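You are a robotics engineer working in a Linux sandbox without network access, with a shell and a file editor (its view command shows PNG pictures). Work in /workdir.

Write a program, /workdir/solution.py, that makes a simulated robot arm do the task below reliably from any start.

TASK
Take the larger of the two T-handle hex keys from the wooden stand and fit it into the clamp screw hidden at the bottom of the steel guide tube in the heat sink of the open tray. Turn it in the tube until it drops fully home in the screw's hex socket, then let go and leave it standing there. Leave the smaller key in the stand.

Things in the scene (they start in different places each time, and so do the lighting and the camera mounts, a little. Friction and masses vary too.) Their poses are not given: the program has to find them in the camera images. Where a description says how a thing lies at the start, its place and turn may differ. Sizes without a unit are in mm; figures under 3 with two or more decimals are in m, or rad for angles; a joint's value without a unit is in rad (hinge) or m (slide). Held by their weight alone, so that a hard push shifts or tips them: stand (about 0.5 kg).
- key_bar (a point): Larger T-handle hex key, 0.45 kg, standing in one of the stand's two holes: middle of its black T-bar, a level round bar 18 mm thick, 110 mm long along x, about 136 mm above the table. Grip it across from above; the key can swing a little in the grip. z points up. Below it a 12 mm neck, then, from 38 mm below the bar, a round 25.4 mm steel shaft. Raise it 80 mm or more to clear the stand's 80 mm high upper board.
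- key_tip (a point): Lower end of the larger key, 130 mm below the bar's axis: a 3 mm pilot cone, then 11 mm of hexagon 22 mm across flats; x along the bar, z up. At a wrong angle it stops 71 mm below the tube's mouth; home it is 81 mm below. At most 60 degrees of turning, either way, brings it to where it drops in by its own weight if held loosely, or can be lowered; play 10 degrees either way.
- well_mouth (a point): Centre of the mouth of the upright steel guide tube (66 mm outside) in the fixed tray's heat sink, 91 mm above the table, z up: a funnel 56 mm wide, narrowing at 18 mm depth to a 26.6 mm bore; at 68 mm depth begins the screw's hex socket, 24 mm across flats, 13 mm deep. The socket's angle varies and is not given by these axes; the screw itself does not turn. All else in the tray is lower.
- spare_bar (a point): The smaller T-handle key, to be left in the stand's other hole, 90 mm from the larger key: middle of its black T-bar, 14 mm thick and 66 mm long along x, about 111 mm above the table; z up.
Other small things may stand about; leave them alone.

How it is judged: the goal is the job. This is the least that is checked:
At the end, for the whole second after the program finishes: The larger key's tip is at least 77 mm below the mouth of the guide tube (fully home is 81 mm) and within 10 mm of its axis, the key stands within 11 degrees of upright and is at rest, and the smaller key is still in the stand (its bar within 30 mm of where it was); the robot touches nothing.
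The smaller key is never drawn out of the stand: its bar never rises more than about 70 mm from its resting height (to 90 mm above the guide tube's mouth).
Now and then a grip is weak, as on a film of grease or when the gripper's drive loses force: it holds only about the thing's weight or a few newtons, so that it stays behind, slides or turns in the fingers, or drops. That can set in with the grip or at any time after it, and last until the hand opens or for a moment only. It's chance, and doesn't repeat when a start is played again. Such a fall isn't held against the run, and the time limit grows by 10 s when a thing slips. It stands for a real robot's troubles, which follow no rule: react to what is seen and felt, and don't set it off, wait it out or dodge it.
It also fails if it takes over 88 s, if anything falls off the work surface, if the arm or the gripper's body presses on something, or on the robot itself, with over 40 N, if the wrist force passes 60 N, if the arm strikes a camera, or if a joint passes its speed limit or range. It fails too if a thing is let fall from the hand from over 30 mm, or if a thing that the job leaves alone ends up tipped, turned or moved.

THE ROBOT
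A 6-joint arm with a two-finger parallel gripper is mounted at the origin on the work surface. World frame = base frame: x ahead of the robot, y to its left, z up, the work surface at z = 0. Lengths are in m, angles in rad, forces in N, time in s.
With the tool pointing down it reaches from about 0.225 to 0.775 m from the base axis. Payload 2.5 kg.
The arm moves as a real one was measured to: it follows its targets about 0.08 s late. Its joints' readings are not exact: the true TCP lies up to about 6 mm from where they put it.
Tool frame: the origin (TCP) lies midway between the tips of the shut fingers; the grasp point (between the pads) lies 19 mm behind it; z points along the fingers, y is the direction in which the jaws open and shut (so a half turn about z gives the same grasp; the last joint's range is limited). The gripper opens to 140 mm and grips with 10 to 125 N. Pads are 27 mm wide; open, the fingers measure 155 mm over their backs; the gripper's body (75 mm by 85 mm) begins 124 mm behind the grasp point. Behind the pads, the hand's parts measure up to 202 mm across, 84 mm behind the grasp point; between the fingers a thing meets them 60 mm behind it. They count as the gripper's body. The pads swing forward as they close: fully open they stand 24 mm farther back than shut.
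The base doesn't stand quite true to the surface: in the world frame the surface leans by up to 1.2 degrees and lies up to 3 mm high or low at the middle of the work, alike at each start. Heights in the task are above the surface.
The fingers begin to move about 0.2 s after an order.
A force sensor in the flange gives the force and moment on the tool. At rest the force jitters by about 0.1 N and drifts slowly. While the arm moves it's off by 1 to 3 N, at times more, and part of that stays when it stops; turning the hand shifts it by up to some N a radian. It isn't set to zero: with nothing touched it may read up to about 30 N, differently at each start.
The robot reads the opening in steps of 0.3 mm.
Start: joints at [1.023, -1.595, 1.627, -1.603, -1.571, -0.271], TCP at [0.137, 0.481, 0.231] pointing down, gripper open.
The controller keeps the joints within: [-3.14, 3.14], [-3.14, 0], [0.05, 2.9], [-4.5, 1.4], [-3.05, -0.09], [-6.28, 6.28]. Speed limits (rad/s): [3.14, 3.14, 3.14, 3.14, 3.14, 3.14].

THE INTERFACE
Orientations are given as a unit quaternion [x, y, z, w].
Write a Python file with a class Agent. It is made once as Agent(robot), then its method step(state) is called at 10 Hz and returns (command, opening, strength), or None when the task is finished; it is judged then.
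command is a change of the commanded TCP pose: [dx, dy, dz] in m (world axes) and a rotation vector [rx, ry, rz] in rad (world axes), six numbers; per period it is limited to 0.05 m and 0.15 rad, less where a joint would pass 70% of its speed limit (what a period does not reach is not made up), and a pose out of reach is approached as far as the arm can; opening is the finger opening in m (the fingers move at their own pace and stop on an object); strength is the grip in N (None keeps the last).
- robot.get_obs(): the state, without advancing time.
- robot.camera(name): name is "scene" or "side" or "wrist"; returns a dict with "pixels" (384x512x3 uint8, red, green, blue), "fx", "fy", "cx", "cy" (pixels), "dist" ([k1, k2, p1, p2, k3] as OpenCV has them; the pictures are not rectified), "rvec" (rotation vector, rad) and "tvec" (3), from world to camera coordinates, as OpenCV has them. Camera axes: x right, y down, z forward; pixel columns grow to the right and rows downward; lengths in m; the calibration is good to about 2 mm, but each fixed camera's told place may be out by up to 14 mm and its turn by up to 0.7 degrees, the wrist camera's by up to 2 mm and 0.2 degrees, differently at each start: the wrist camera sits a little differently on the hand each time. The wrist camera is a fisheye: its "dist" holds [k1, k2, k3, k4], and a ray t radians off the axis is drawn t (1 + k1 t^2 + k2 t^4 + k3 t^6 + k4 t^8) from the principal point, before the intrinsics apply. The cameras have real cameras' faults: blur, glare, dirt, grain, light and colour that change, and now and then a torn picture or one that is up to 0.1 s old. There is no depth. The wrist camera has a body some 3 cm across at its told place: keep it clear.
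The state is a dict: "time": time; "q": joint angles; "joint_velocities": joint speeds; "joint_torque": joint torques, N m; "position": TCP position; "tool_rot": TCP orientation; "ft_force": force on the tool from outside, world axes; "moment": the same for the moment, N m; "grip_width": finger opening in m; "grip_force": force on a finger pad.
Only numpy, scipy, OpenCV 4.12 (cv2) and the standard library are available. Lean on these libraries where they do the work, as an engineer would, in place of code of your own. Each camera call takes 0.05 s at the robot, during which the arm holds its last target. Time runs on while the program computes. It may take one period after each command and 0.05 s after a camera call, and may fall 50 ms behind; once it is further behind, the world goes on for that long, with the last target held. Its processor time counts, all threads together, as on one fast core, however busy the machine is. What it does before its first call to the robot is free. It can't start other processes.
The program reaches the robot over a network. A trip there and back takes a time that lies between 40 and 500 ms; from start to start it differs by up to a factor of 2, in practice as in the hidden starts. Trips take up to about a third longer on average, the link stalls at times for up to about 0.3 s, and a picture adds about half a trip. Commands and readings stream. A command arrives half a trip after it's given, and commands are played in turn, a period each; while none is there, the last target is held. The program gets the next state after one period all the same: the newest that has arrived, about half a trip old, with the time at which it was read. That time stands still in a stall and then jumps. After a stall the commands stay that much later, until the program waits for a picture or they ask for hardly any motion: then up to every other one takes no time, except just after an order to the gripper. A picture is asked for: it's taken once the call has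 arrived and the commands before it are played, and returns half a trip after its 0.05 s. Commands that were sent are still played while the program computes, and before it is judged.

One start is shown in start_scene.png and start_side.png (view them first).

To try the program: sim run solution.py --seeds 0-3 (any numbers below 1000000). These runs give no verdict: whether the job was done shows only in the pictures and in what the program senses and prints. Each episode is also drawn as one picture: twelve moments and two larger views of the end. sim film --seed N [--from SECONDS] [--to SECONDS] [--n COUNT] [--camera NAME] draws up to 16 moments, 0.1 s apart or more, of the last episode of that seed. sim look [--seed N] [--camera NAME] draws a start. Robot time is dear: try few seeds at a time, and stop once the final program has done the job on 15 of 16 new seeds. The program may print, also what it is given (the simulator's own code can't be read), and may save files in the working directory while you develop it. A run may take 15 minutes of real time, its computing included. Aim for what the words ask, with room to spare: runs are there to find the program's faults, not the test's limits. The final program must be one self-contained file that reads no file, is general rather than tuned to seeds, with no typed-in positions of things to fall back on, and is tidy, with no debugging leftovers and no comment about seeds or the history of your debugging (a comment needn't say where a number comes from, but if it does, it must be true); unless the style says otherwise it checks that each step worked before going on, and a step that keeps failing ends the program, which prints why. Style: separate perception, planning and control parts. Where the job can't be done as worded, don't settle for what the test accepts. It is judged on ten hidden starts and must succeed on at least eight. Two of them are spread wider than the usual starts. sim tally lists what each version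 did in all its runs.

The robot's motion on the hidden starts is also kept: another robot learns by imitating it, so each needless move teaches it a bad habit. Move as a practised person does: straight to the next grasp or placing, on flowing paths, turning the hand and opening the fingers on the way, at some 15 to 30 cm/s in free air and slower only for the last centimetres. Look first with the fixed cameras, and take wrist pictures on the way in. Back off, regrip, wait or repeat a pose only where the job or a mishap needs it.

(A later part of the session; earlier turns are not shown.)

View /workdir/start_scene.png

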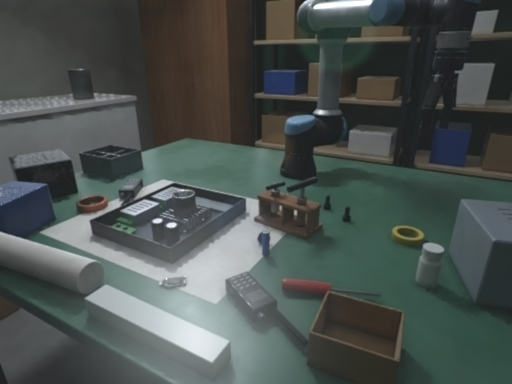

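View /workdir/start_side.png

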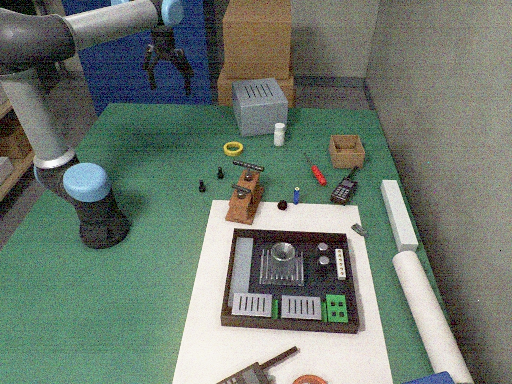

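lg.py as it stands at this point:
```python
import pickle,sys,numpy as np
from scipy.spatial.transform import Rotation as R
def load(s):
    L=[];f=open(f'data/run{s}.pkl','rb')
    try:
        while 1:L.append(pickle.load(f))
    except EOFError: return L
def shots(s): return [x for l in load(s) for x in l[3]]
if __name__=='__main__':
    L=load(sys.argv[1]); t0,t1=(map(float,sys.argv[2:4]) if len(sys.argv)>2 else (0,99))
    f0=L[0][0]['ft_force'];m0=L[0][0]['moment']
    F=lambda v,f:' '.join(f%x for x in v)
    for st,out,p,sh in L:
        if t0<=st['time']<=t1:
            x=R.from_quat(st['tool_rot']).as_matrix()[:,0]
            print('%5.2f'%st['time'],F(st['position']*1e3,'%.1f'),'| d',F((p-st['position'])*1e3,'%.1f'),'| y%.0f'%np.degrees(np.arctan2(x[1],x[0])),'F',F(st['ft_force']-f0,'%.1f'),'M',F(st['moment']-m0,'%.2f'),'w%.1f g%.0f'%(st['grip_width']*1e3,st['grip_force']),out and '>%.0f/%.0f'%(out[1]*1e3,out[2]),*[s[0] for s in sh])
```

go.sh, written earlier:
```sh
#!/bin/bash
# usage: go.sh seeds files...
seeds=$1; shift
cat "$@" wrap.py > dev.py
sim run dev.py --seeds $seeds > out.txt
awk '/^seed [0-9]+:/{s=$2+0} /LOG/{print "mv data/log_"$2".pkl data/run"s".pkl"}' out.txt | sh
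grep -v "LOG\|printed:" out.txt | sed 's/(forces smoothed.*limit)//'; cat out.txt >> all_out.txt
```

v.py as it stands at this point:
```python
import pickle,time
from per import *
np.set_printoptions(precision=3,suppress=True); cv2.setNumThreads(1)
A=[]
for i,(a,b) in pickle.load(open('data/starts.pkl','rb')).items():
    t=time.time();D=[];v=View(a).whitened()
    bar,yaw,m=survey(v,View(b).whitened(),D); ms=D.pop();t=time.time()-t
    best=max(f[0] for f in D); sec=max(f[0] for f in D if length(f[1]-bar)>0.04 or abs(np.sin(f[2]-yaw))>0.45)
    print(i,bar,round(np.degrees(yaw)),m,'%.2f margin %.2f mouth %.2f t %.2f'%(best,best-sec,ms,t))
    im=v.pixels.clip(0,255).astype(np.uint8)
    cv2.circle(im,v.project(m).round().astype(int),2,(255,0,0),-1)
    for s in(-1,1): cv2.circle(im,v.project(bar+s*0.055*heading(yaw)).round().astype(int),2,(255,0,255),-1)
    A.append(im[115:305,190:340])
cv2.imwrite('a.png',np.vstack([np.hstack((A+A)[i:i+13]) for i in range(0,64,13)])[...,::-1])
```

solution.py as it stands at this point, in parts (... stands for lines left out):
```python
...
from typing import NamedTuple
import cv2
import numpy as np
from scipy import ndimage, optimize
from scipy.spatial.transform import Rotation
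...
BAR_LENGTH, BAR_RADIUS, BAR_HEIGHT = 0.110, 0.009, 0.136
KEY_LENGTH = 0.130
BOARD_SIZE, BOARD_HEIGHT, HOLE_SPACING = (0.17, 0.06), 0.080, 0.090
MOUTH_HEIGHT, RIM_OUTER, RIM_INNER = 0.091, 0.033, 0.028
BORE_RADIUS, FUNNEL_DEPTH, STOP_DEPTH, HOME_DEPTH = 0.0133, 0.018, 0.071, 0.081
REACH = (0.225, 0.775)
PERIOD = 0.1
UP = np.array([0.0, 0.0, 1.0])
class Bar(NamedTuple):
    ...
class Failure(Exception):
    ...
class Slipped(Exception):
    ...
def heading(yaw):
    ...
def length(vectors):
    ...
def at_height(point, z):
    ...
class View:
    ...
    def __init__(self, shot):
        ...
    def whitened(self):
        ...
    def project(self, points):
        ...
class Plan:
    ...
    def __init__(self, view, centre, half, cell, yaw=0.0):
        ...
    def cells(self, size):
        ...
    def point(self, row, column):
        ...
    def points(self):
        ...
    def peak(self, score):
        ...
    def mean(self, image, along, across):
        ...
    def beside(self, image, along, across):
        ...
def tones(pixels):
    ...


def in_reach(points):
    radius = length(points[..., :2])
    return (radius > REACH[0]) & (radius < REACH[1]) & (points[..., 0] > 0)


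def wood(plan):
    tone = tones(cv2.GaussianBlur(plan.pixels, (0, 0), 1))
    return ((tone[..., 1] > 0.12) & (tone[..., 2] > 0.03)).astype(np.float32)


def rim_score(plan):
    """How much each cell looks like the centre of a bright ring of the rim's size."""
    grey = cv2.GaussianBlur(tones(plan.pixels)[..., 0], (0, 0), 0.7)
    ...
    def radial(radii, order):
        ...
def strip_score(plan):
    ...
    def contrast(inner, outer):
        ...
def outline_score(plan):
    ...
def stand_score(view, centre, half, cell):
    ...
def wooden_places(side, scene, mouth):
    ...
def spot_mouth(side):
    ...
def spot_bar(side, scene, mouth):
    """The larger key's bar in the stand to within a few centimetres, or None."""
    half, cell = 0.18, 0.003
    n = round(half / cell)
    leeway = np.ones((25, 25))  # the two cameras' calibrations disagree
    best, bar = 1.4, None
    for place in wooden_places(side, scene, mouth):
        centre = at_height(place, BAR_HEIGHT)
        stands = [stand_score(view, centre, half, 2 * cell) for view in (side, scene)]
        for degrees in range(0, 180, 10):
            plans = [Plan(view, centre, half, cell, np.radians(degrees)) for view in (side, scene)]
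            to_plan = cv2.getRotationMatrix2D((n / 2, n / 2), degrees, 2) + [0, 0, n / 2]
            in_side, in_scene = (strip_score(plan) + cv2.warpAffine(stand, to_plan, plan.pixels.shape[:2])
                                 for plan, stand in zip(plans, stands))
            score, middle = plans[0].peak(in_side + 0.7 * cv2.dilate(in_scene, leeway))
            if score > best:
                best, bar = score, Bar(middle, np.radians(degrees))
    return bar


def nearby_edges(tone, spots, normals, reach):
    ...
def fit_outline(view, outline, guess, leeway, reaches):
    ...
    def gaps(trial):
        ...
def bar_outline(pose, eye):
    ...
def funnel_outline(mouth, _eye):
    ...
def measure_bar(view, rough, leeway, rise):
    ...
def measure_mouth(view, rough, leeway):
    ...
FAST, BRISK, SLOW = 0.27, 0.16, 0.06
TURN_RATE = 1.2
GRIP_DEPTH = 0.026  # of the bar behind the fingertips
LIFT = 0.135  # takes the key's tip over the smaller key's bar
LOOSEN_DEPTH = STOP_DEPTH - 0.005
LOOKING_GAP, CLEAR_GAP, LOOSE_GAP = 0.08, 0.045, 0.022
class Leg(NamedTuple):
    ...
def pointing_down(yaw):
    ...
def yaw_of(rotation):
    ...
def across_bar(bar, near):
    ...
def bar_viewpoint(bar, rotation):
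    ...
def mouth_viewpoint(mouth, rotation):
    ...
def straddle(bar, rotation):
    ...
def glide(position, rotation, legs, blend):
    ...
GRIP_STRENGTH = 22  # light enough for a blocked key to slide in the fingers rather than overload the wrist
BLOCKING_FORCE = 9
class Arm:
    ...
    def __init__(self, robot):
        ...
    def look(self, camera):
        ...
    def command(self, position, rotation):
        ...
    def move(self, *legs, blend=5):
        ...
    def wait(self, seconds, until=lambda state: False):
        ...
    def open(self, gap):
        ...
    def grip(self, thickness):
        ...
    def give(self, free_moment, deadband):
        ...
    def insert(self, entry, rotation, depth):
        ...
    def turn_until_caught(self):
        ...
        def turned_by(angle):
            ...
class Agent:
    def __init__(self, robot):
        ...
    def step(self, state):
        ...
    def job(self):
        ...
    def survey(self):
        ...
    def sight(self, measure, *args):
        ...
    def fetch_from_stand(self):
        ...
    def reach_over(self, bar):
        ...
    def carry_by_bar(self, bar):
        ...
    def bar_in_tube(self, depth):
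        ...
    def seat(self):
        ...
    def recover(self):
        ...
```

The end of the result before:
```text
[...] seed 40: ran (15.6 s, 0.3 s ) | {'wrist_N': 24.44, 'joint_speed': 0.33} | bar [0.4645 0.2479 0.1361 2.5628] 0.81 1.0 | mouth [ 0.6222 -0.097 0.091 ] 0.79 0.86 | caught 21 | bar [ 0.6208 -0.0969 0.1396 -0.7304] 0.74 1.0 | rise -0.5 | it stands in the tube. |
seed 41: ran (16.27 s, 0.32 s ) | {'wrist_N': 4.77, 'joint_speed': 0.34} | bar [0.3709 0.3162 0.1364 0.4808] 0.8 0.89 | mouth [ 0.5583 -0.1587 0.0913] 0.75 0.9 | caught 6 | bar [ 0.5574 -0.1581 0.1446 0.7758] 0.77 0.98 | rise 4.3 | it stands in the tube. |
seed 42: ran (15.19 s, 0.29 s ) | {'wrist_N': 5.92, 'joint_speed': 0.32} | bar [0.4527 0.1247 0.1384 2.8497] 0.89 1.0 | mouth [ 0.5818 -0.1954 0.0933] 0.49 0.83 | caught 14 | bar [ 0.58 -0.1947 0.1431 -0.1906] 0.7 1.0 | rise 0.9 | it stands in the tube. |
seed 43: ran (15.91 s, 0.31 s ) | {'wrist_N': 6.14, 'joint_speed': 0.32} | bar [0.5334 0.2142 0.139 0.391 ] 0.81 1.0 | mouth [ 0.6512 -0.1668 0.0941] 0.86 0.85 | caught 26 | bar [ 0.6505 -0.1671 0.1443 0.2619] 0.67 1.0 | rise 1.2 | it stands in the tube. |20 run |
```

```bash
cd /workdir; python3 - <<'E'
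from lg import *; from solution import *
S=shots(29); a,b=View(S[0][2]).whitened(),View(S[1][2]).whitened()
m=spot_mouth(a); print(m,list(wooden_places(a,b,m)))
class P: pass
def w(v): p=P(); p.pixels=v.pixels; return np.dstack([wood(p)*255]*3)
cv2.imwrite('a.png',np.vstack([np.hstack([S[0][2]['pixels'],a.pixels,w(a)]),np.hstack([S[1][2]['pixels'],b.pixels,w(b)])]).clip(0,255).astype(np.uint8)[...,::-1])
E
python3 lg.py 36 4.7 9.8 | cut -d'|' -f1,3; echo; python3 lg.py 40 4.5 11.5| cut -d'|' -f1,3
```

View /workdir/a.png

```text
[ 0.564 -0.18   0.091] [array([0.546, 0.168, 0.04 ])]
 4.73 552.8 359.3 110.7 | y15 F -1.8 0.6 -0.7 M -0.05 0.00 0.12 w45.0 g0 >0/22
 4.83 552.9 359.3 110.8 | y15 F -2.1 0.5 -0.4 M -0.06 0.01 0.12 w26.7 g0 >0/22
 4.92 552.9 359.3 110.9 | y15 F -2.2 0.7 0.4 M 0.01 0.05 0.11 w17.0 g23 >0/22
 5.03 552.9 359.3 110.9 | y15 F -2.0 0.5 0.6 M 0.00 0.05 0.11 w17.0 g23 >0/22
 5.12 552.9 359.3 110.9 | y15 F -1.9 0.6 0.6 M -0.00 0.02 0.13 w17.0 g23 >0/22
 5.23 552.7 359.2 111.2 | y15 F -2.0 0.7 -3.4 M -0.02 0.02 0.11 w17.0 g22 >0/22
 5.26 552.7 359.2 111.5 | y15 F -2.2 0.6 -3.8 M -0.03 0.02 0.12 w17.0 g22 >0/22
 5.26 552.7 359.2 111.5 | y15 F -2.2 0.6 -3.8 M -0.03 0.02 0.12 w17.0 g22 >0/22
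 5.53 552.9 359.3 127.3 | y15 F -1.6 0.5 -2.6 M -0.05 -0.01 0.12 w16.4 g21 >0/22
 5.62 552.4 359.2 130.7 | y15 F -1.1 1.2 -5.2 M -0.04 0.04 0.12 w16.4 g21 >0/22
 5.73 553.2 359.4 145.1 | y15 F 0.9 1.2 25.0 M -0.01 -0.14 0.12 w7.5 g19 >80/22
 5.82 553.0 359.4 158.1 | y15 F -1.4 2.1 -2.2 M -0.06 0.02 0.12 w0.0 g0 >80/22
 5.93 553.0 359.3 176.2 | y15 F -2.0 0.1 -1.0 M -0.05 -0.00 0.12 w0.0 g0 >80/22
 6.03 552.9 359.4 190.6 | y15 F -1.9 0.2 0.1 M -0.05 0.01 0.12 w0.0 g0 >80/22
 6.13 553.4 359.5 203.8 | y15 F -0.9 0.7 2.4 M -0.05 -0.00 0.12 w0.0 g0 >80/22
 6.22 553.1 359.4 203.1 | y15 F -1.1 1.5 -0.1 M -0.05 0.01 0.11 w0.0 g0 >80/22
 6.33 552.9 359.3 199.6 | y15 F -1.2 1.2 0.1 M -0.05 0.00 0.12 w20.3 g0 >80/22
 6.42 552.9 359.3 196.7 | y15 F -2.6 0.4 1.0 M -0.05 0.02 0.13 w41.1 g0 >45/22 wrist
 6.99 552.9 359.3 191.8 | y15 F -1.8 0.8 0.3 M -0.05 0.01 0.11 w80.1 g0 >45/22
 7.09 552.9 359.3 191.8 | y15 F -2.0 0.8 0.2 M -0.05 0.00 0.12 w80.1 g0 >45/22
 7.19 552.9 359.3 190.4 | y15 F -1.5 1.1 0.2 M -0.05 0.02 0.12 w80.1 g0 >45/22
 7.28 553.1 359.4 184.9 | y15 F -2.2 0.7 0.9 M -0.04 0.01 0.12 w80.1 g0 >45/22
 7.39 553.0 359.3 172.1 | y15 F -1.2 0.4 0.2 M -0.05 -0.00 0.12 w57.5 g0 >45/22
 7.48 552.8 359.1 159.2 | y15 F -0.5 0.8 -0.0 M -0.05 0.01 0.11 w45.0 g0 >45/22
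 7.58 552.8 359.1 146.7 | y15 F -2.3 -0.5 0.1 M -0.05 0.01 0.12 w45.0 g0 >45/22
 7.68 552.7 359.1 133.0 | y15 F -1.4 0.8 0.3 M -0.05 0.01 0.12 w45.0 g0 >0/22
 7.79 552.6 359.0 120.9 | y15 F -1.9 0.8 0.4 M -0.05 0.02 0.12 w45.0 g0 >0/22
 7.89 552.5 359.0 113.3 | y15 F -1.6 0.6 -0.7 M -0.06 0.01 0.12 w45.0 g0 >0/22
 7.99 552.6 359.0 110.3 | y15 F -1.9 0.5 -0.9 M -0.05 0.01 0.12 w45.0 g0 >0/22
 8.08 552.7 359.0 110.0 | y15 F -1.9 0.9 0.0 M -0.04 -0.00 0.12 w45.0 g0 >0/22
 8.19 552.7 359.1 110.1 | y15 F -1.9 0.8 0.1 M -0.05 0.01 0.12 w24.7 g0 >0/22
 8.28 552.7 359.1 110.2 | y15 F -1.6 1.0 1.0 M 0.06 0.07 0.12 w17.0 g23 >0/22
 8.38 552.7 359.1 110.2 | y15 F -1.5 1.0 0.8 M 0.06 0.06 0.12 w17.0 g23 >0/22
 8.48 552.7 359.1 110.2 | y15 F -1.4 0.9 0.8 M 0.02 0.03 0.12 w17.0 g23 >0/22
 8.58 552.6 359.0 110.4 | y15 F -1.1 0.8 -3.4 M -0.02 -0.00 0.12 w17.0 g22 >0/22
 8.68 552.4 358.9 112.6 | y15 F -2.6 1.7 -3.1 M -0.03 0.02 0.11 w17.0 g21 >0/22
 8.78 552.3 358.9 118.7 | y15 F -2.0 0.4 -4.4 M -0.05 0.02 0.13 w16.7 g21 >0/22
 8.88 552.4 358.9 128.8 | y15 F -1.9 -0.3 -5.1 M -0.05 0.01 0.13 w16.4 g21 >0/22
 8.99 552.9 359.1 144.2 | y15 F -1.3 1.6 25.3 M -0.05 0.04 0.12 w9.5 g24 >0/22
 9.07 552.9 359.1 157.4 | y15 F -2.7 1.0 -3.2 M -0.07 0.02 0.12 w0.0 g0 >80/22
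 9.19 552.8 359.1 175.5 | y15 F -2.0 0.0 -0.0 M -0.05 -0.00 0.13 w0.0 g0 >80/22
 9.28 552.8 359.1 188.6 | y15 F -1.6 -0.9 -1.0 M -0.05 0.00 0.12 w0.0 g0 >80/22
 9.38 553.2 359.2 202.2 | y15 F -2.1 0.7 2.5 M -0.05 -0.00 0.12 w0.0 g0 >80/22
 9.49 552.9 359.1 202.2 | y15 F -2.1 1.1 0.0 M -0.05 0.02 0.12 w0.0 g0 >80/22
 9.59 552.7 359.1 198.9 | y15 F -1.9 0.6 -0.0 M -0.05 0.01 0.12 w20.3 g0 >80/22
 9.68 552.7 359.1 195.7 | y15 F -1.2 0.1 0.1 M -0.05 0.00 0.11 w43.1 g0 >80/22
 9.79 552.7 359.1 192.7 | y15 F -2.2 0.5 0.5 M -0.05 0.02 0.12 w70.3 g0 >45/22 wrist

 4.56 464.3 247.8 113.4 | y-33 F -0.4 -0.4 0.3 M 0.19 0.14 0.07 w45.0 g0 >0/22
 4.67 464.3 247.9 110.3 | y-33 F -0.0 -1.3 -0.1 M 0.19 0.14 0.06 w45.0 g0 >0/22
 4.77 464.5 247.9 110.1 | y-33 F 0.1 -1.0 0.2 M 0.19 0.13 0.06 w45.0 g0 >0/22
 4.87 464.5 247.9 110.1 | y-33 F -0.1 -0.7 0.3 M 0.18 0.14 0.05 w24.7 g0 >0/22
 4.95 464.6 247.9 110.2 | y-33 F 0.0 -0.4 0.5 M 0.17 0.15 0.05 w17.0 g23 >0/22
 5.08 464.5 247.9 110.2 | y-33 F 0.0 -0.3 0.8 M 0.17 0.16 0.06 w17.0 g23 >0/22
 5.17 464.5 247.9 110.2 | y-33 F -0.1 -0.6 0.8 M 0.17 0.16 0.06 w17.0 g23 >0/22
 5.27 464.3 247.8 110.5 | y-33 F -0.0 -0.5 -4.0 M 0.18 0.10 0.06 w17.0 g23 >0/22
 5.36 464.0 247.8 112.6 | y-33 F 0.1 -1.1 -3.8 M 0.17 0.16 0.06 w17.0 g23 >0/22
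 5.47 464.0 247.8 119.3 | y-33 F 1.2 -1.2 -6.0 M 0.20 0.15 0.07 w17.0 g23 >0/22
 5.57 464.1 247.8 129.7 | y-33 F -0.1 -0.2 -6.0 M 0.18 0.14 0.05 w17.0 g23 >0/22
 5.67 464.2 247.8 143.3 | y-33 F -1.0 -0.7 -4.8 M 0.19 0.10 0.05 w17.0 g23 >0/22
 5.77 464.3 247.9 158.7 | y-33 F 0.3 0.3 -4.5 M 0.21 0.11 0.06 w17.0 g23 >0/22
 5.87 464.4 247.9 174.2 | y-33 F 0.7 -0.3 -5.1 M 0.18 0.12 0.04 w17.0 g23 >0/22
 5.97 464.4 247.9 189.7 | y-33 F -0.3 -0.0 -3.6 M 0.20 0.15 0.06 w17.0 g23 >0/22
 6.05 464.5 247.8 202.5 | y-33 F 0.8 -0.3 -3.6 M 0.23 0.16 0.05 w17.0 g23 >0/22
 6.17 465.6 246.1 219.4 | y-33 F 1.3 -0.6 -4.6 M 0.33 0.23 0.06 w17.0 g23 >0/22
 6.25 468.3 242.1 229.2 | y-33 F -2.0 0.6 -3.6 M 0.48 0.32 0.07 w17.0 g23 >0/22
 6.36 475.4 231.4 237.8 | y-33 F 1.0 1.2 -4.2 M 0.47 0.37 0.04 w17.0 g23 >0/22
 6.46 485.5 216.0 241.5 | y-33 F 0.6 1.4 -3.3 M 0.43 0.32 0.04 w17.0 g23 >0/22
 6.55 496.6 198.9 242.1 | y-33 F -1.2 -0.2 -4.3 M 0.29 0.23 0.04 w17.0 g23 >0/22
 6.67 512.5 174.7 241.0 | y-33 F -1.4 -0.8 -3.3 M 0.20 0.16 0.06 w17.0 g23 >0/22
 6.77 526.8 152.8 239.9 | y-33 F -0.0 -2.1 -4.1 M 0.19 0.12 0.07 w17.0 g23 >0/22
 6.87 541.1 131.0 238.7 | y-33 F 0.3 -2.1 -4.6 M 0.18 0.15 0.05 w17.0 g23 >0/22
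 6.97 556.6 107.3 237.5 | y-33 F -0.9 -1.2 -4.2 M 0.19 0.13 0.05 w17.0 g23 >0/22
 7.07 569.7 87.3 236.5 | y-33 F 0.3 -0.9 -3.7 M 0.19 0.12 0.06 w17.0 g23 >0/22
 7.17 583.9 65.5 235.3 | y-33 F -2.7 -1.6 -3.9 M 0.18 0.12 0.06 w17.0 g23 >0/22
 7.27 598.2 43.7 234.2 | y-33 F -2.5 0.6 -4.0 M 0.17 0.09 0.05 w17.0 g23 >0/22
 7.37 612.6 21.8 233.1 | y-33 F 1.4 -0.7 -4.2 M 0.19 0.15 0.07 w17.0 g23 >0/22
 7.47 626.5 0.5 231.9 | y-33 F -0.6 -1.8 -3.9 M 0.01 0.04 0.04 w17.0 g23 >0/22
 7.58 639.2 -19.2 230.8 | y-33 F 1.7 -1.2 -4.6 M -0.05 -0.06 0.06 w17.0 g23 >0/22
 7.67 647.6 -32.2 230.0 | y-33 F 2.8 -0.9 -4.6 M -0.11 -0.06 0.04 w17.0 g23 >0/22
 7.76 651.7 -38.6 229.7 | y-33 F 1.5 -1.4 -3.9 M -0.12 -0.07 0.05 w17.0 g23 >0/22 wrist
 8.24 654.1 -42.1 229.6 | y-33 F 0.1 0.5 -3.9 M 0.13 0.12 0.03 w17.0 g23 >0/22
 8.34 654.2 -42.1 229.6 | y-33 F 0.1 0.7 -4.1 M 0.13 0.12 0.03 w17.0 g23 >0/22
 8.44 653.5 -43.3 229.4 | y-33 F 0.0 1.2 -4.8 M 0.25 0.04 0.03 w17.0 g23 >0/22
 8.54 650.4 -48.5 228.4 | y-33 F 1.7 -0.1 -4.0 M 0.33 0.03 0.06 w17.0 g23 >0/22
 8.63 645.1 -57.5 226.8 | y-33 F 1.1 -0.5 -5.2 M 0.28 0.04 0.04 w17.0 g23 >0/22
 8.73 637.6 -70.4 224.4 | y-33 F -0.1 0.0 -4.2 M 0.17 0.17 0.05 w17.0 g23 >0/22
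 8.83 630.4 -82.7 221.9 | y-33 F 0.6 -0.4 -4.3 M 0.04 0.18 0.04 w17.0 g23 >0/22
 8.93 625.1 -91.7 218.5 | y-33 F 0.3 -0.9 -3.7 M -0.03 0.22 0.04 w17.0 g23 >0/22
 9.03 622.6 -96.1 213.8 | y-33 F 0.2 -0.9 -3.7 M -0.01 0.19 0.04 w17.0 g23 >0/22
 9.13 622.0 -96.9 208.6 | y-33 F 0.1 0.1 -4.5 M 0.12 0.17 0.04 w17.0 g23 >0/22
 9.23 622.0 -96.9 203.0 | y-33 F -0.5 -1.3 -3.5 M 0.17 0.14 0.06 w17.0 g23 >0/22
 9.33 622.0 -96.9 197.2 | y-33 F 0.5 0.2 -3.8 M 0.15 0.14 0.04 w17.0 g23 >0/22
 9.43 622.0 -96.9 191.4 | y-33 F 0.1 -0.6 -4.2 M 0.17 0.13 0.06 w17.0 g23 >0/22
 9.53 622.0 -96.9 186.1 | y-33 F -0.4 -1.3 -3.7 M 0.19 0.13 0.07 w17.0 g23 >0/22
 9.63 622.0 -96.9 179.9 | y-33 F 0.0 -1.0 -3.6 M 0.17 0.12 0.06 w17.0 g23 >0/22
 9.73 622.0 -96.9 174.2 | y-33 F 0.4 -0.3 -4.1 M 0.17 0.14 0.05 w17.0 g23 >0/22
 9.84 621.9 -96.9 167.9 | y-33 F 0.9 -1.6 -3.3 M 0.16 0.16 0.04 w17.0 g23 >0/22
 9.93 621.9 -96.9 162.6 | y-33 F -0.1 -0.8 -0.4 M 0.19 0.34 0.05 w17.0 g23 >0/22
10.03 621.9 -96.9 156.9 | y-33 F 0.9 -0.6 -3.5 M 0.13 0.27 0.05 w17.0 g23 >0/22
10.14 621.9 -96.9 150.6 | y-33 F 0.9 -1.3 -4.2 M 0.10 0.31 0.06 w17.0 g23 >0/22
10.24 621.8 -96.9 144.9 | y-33 F 0.7 -1.4 -2.7 M 0.09 0.39 0.07 w17.0 g23 >0/22
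10.32 621.8 -96.9 140.1 | y-33 F 0.1 -1.1 -3.1 M 0.05 0.45 0.05 w17.0 g23 >22/22
10.44 621.7 -96.9 133.7 | y-33 F -0.5 0.4 -3.4 M 0.00 0.50 0.05 w17.0 g23 >22/22
10.53 621.7 -96.9 130.3 | y-33 F -0.1 -1.2 -4.5 M 0.01 0.52 0.07 w17.0 g23 >22/22
10.63 621.7 -96.9 128.7 | y-33 F -0.3 -1.4 -4.0 M -0.02 0.53 0.06 w17.0 g23 >22/22
10.73 621.7 -96.9 128.5 | y-33 F -0.6 -1.5 -4.1 M -0.01 0.55 0.06 w17.0 g23 >22/22
10.82 622.1 -97.0 128.8 | y-33 F -5.3 -3.0 -3.9 M -1.11 3.06 -0.11 w22.0 g5 >22/22
10.93 622.1 -97.1 129.0 | y-33 F -0.2 -1.9 -0.6 M -0.18 0.41 0.05 w22.0 g1 >22/22
11.03 622.1 -97.1 129.0 | y-33 F -0.1 -2.1 -0.4 M -0.18 0.40 0.04 w22.0 g1 >22/22
11.13 622.1 -97.1 129.0 | y-34 F 0.2 -1.1 -0.6 M -0.10 0.29 0.05 w22.0 g0 >22/22
11.23 622.3 -96.9 129.0 | y-36 F -0.1 -0.4 -0.5 M 0.05 0.17 0.04 w22.0 g0 >22/22
11.32 623.0 -96.7 129.0 | y-38 F 0.6 -1.2 -0.3 M 0.03 0.18 0.05 w22.0 g0 >22/22
11.43 623.6 -96.5 129.0 | y-41 F -0.5 -1.8 0.2 M -0.08 0.24 0.09 w22.0 g0 >22/22
```

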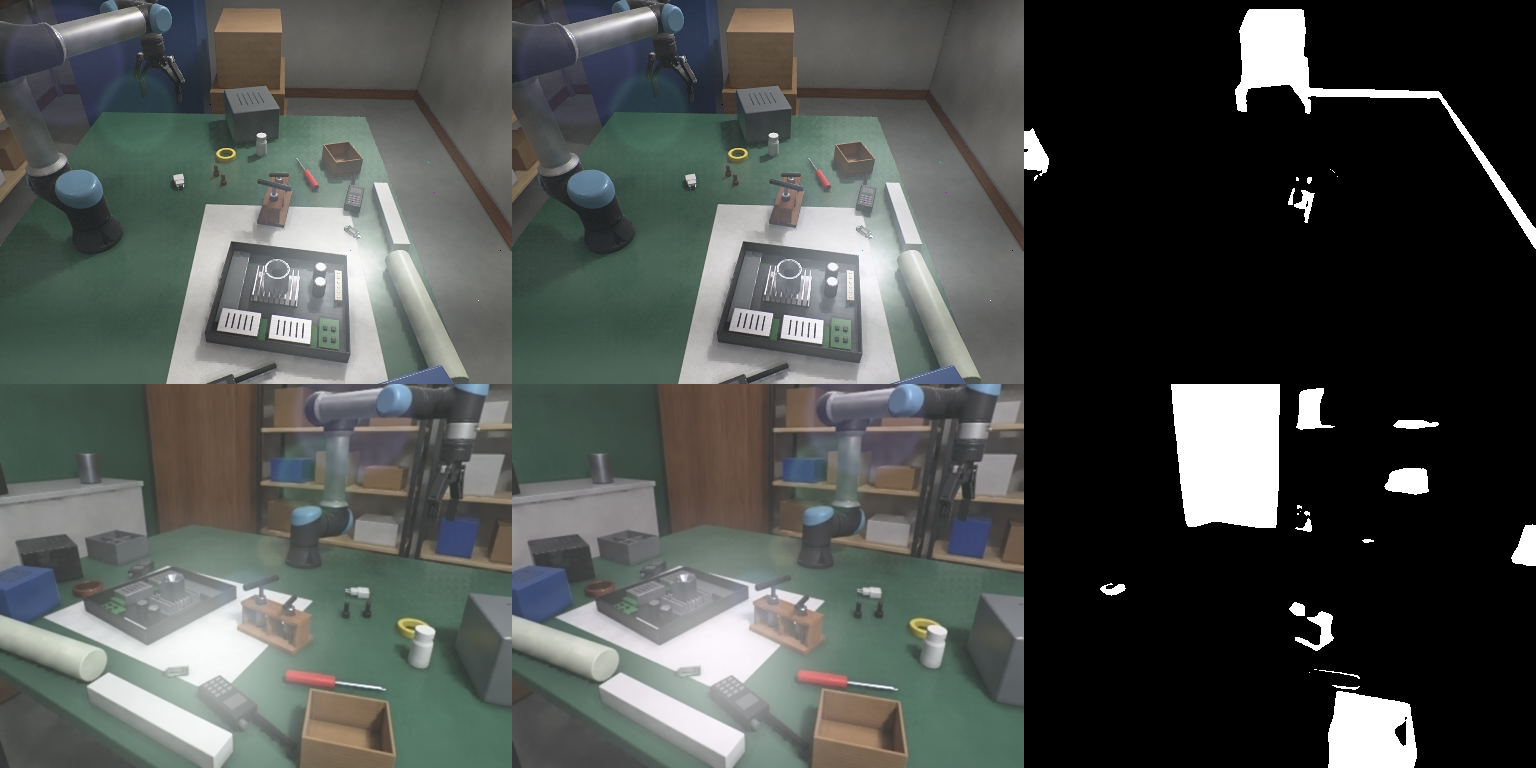

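```bash
cd /workdir; python3 - <<'E'
s=open('solution.py').read()
s=s.replace('''def wood(plan):
''','''def wood(plan):
    """From 0 to 1, how surely each cell is reddish brown, even under glare."""
''').replace('''    return ((tone[..., 1] > 0.12) & (tone[..., 2] > 0.03)).astype(np.float32)
''','''    redness = tone[..., 1] + np.minimum(tone[..., 2], 0)
    return np.clip((redness - 0.04) / 0.08, 0, 1)
''').replace("best, bar = 1.4, None","best, bar = 1.1, None")
open('solution.py','w').write(s)
from lg import *
S=pickle.load(open('data/starts.pkl','rb'))
for i in range(24,44): x=shots(i); S[i]=(x[0][2],x[1][2])
pickle.dump(S,open('data/starts.pkl','wb'))
E
cat > v.py <<'E'
import pickle,time
from solution import *
A=[]
for i,(a,b) in pickle.load(open('data/starts.pkl','rb')).items():
    v=View(a).whitened(); m=spot_mouth(v); bar,yaw=spot_bar(v,View(b).whitened(),m)
    im=v.pixels.clip(0,255).astype(np.uint8)
    cv2.circle(im,v.project(m).round().astype(int),2,(255,0,0),-1)
    for s in(-1,1): cv2.circle(im,v.project(bar+s*0.055*heading(yaw)).round().astype(int),2,(255,0,255),-1)
    A.append(im[115:315,190:340])
cv2.imwrite('b.png',np.vstack([np.hstack((A+A)[i:i+12]) for i in range(0,len(A),12)])[...,::-1])
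E
python3 v.py
cat > inject.py <<'E'


_Plain = Agent
class Agent(_Plain):
    n=None
    def step(s, st):
        out=_Plain.step(s,st)
        if out and s.n is None and s.arm.holding:
            frac=0.1+0.8*((s.mouth[0]*1e3*7.3+s.mouth[1]*1e3*3.1)%10/10)
            if length((s.arm.position-s.stand_bar.centre)[:2])>frac*length((s.mouth-s.stand_bar.centre)[:2]): s.n=0; print('INJECT',round(frac,2))
        if out and s.n is not None and s.n<3:
            s.n+=1; return out[0],0.022,out[2]
        return out
E
./go.sh 24-31 solution.py inject.py | grep -v "drawn\|  bar"
python3 - <<'E'
from lg import *; import cv2
A=[np.vstack([[c for n,st,c in shots(s) if n=='wrist'][-1]['pixels'],cv2.resize([c for n,st,c in shots(s) if n=='side'][-1]['pixels'][140:332,140:396],None,fx=2,fy=2)]) for s in range(24,32)]
cv2.imwrite('a.png',np.vstack([np.hstack(A[:4]),np.hstack(A[4:])])[...,::-1])
E
```

View /workdir/b.png

View /workdir/a.png

```text
seed 24: stopped at 10.28 s: the force at the wrist passed 60 N (10.28 s, 0.45 s of it while the program computed)
  peaks : {'wrist_N': 60.0, 'joint_speed': 0.17}
    INJECT 0.85
      mouth [ 0.4991 -0.2025  0.092 ] 0.46 0.81
seed 25: ran (12.79 s, 0.3 s of it while the program computed)
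  peaks : {'wrist_N': 5.27, 'joint_speed': 0.2}
    INJECT 0.72
      mouth [ 0.4284 -0.1378  0.0915] 0.79 0.99
    The key slipped from the fingers at 8.7 s.
    Stopped: the key has fallen.
seed 26: ran (11.38 s, 0.33 s of it while the program computed)
  peaks : {'wrist_N': 4.94, 'joint_speed': 0.18}
    INJECT 0.26
    The key slipped from the fingers at 7.5 s.
    Stopped: the key has fallen.
seed 27: ran (11.73 s, 0.31 s of it while the program computed)
  peaks : {'wrist_N': 4.37, 'joint_speed': 0.19}
    INJECT 0.14
    The key slipped from the fingers at 7.5 s.
    Stopped: the key has fallen.
seed 28: ran (12.17 s, 0.29 s of it while the program computed)
  peaks : {'wrist_N': 6.65, 'joint_speed': 0.21}
    INJECT 0.78
      mouth [0.5317 0.0108 0.0918] 0.65 0.96
    The key slipped from the fingers at 8.4 s.
    Stopped: the key has fallen.
seed 29: ran (13.51 s, 0.35 s of it while the program computed)
  peaks : {'wrist_N': 5.0, 'joint_speed': 0.19}
    INJECT 0.84
      mouth [ 0.5723 -0.182   0.0933] 0.61 0.74
    The key slipped from the fingers at 8.4 s.
    Stopped: the key has fallen.
seed 30: ran (12.0 s, 0.3 s of it while the program computed)
  peaks : {'wrist_N': 5.12, 'joint_speed': 0.19}
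    INJECT 0.4
    The key slipped from the fingers at 7.9 s.
    Stopped: the key has fallen.
seed 31: ran (11.81 s, 0.29 s of it while the program computed)
  peaks : {'wrist_N': 5.94, 'joint_speed': 0.17}
    INJECT 0.54
    The key slipped from the fingers at 8.1 s.
    Stopped: the key has fallen.
8 run
```

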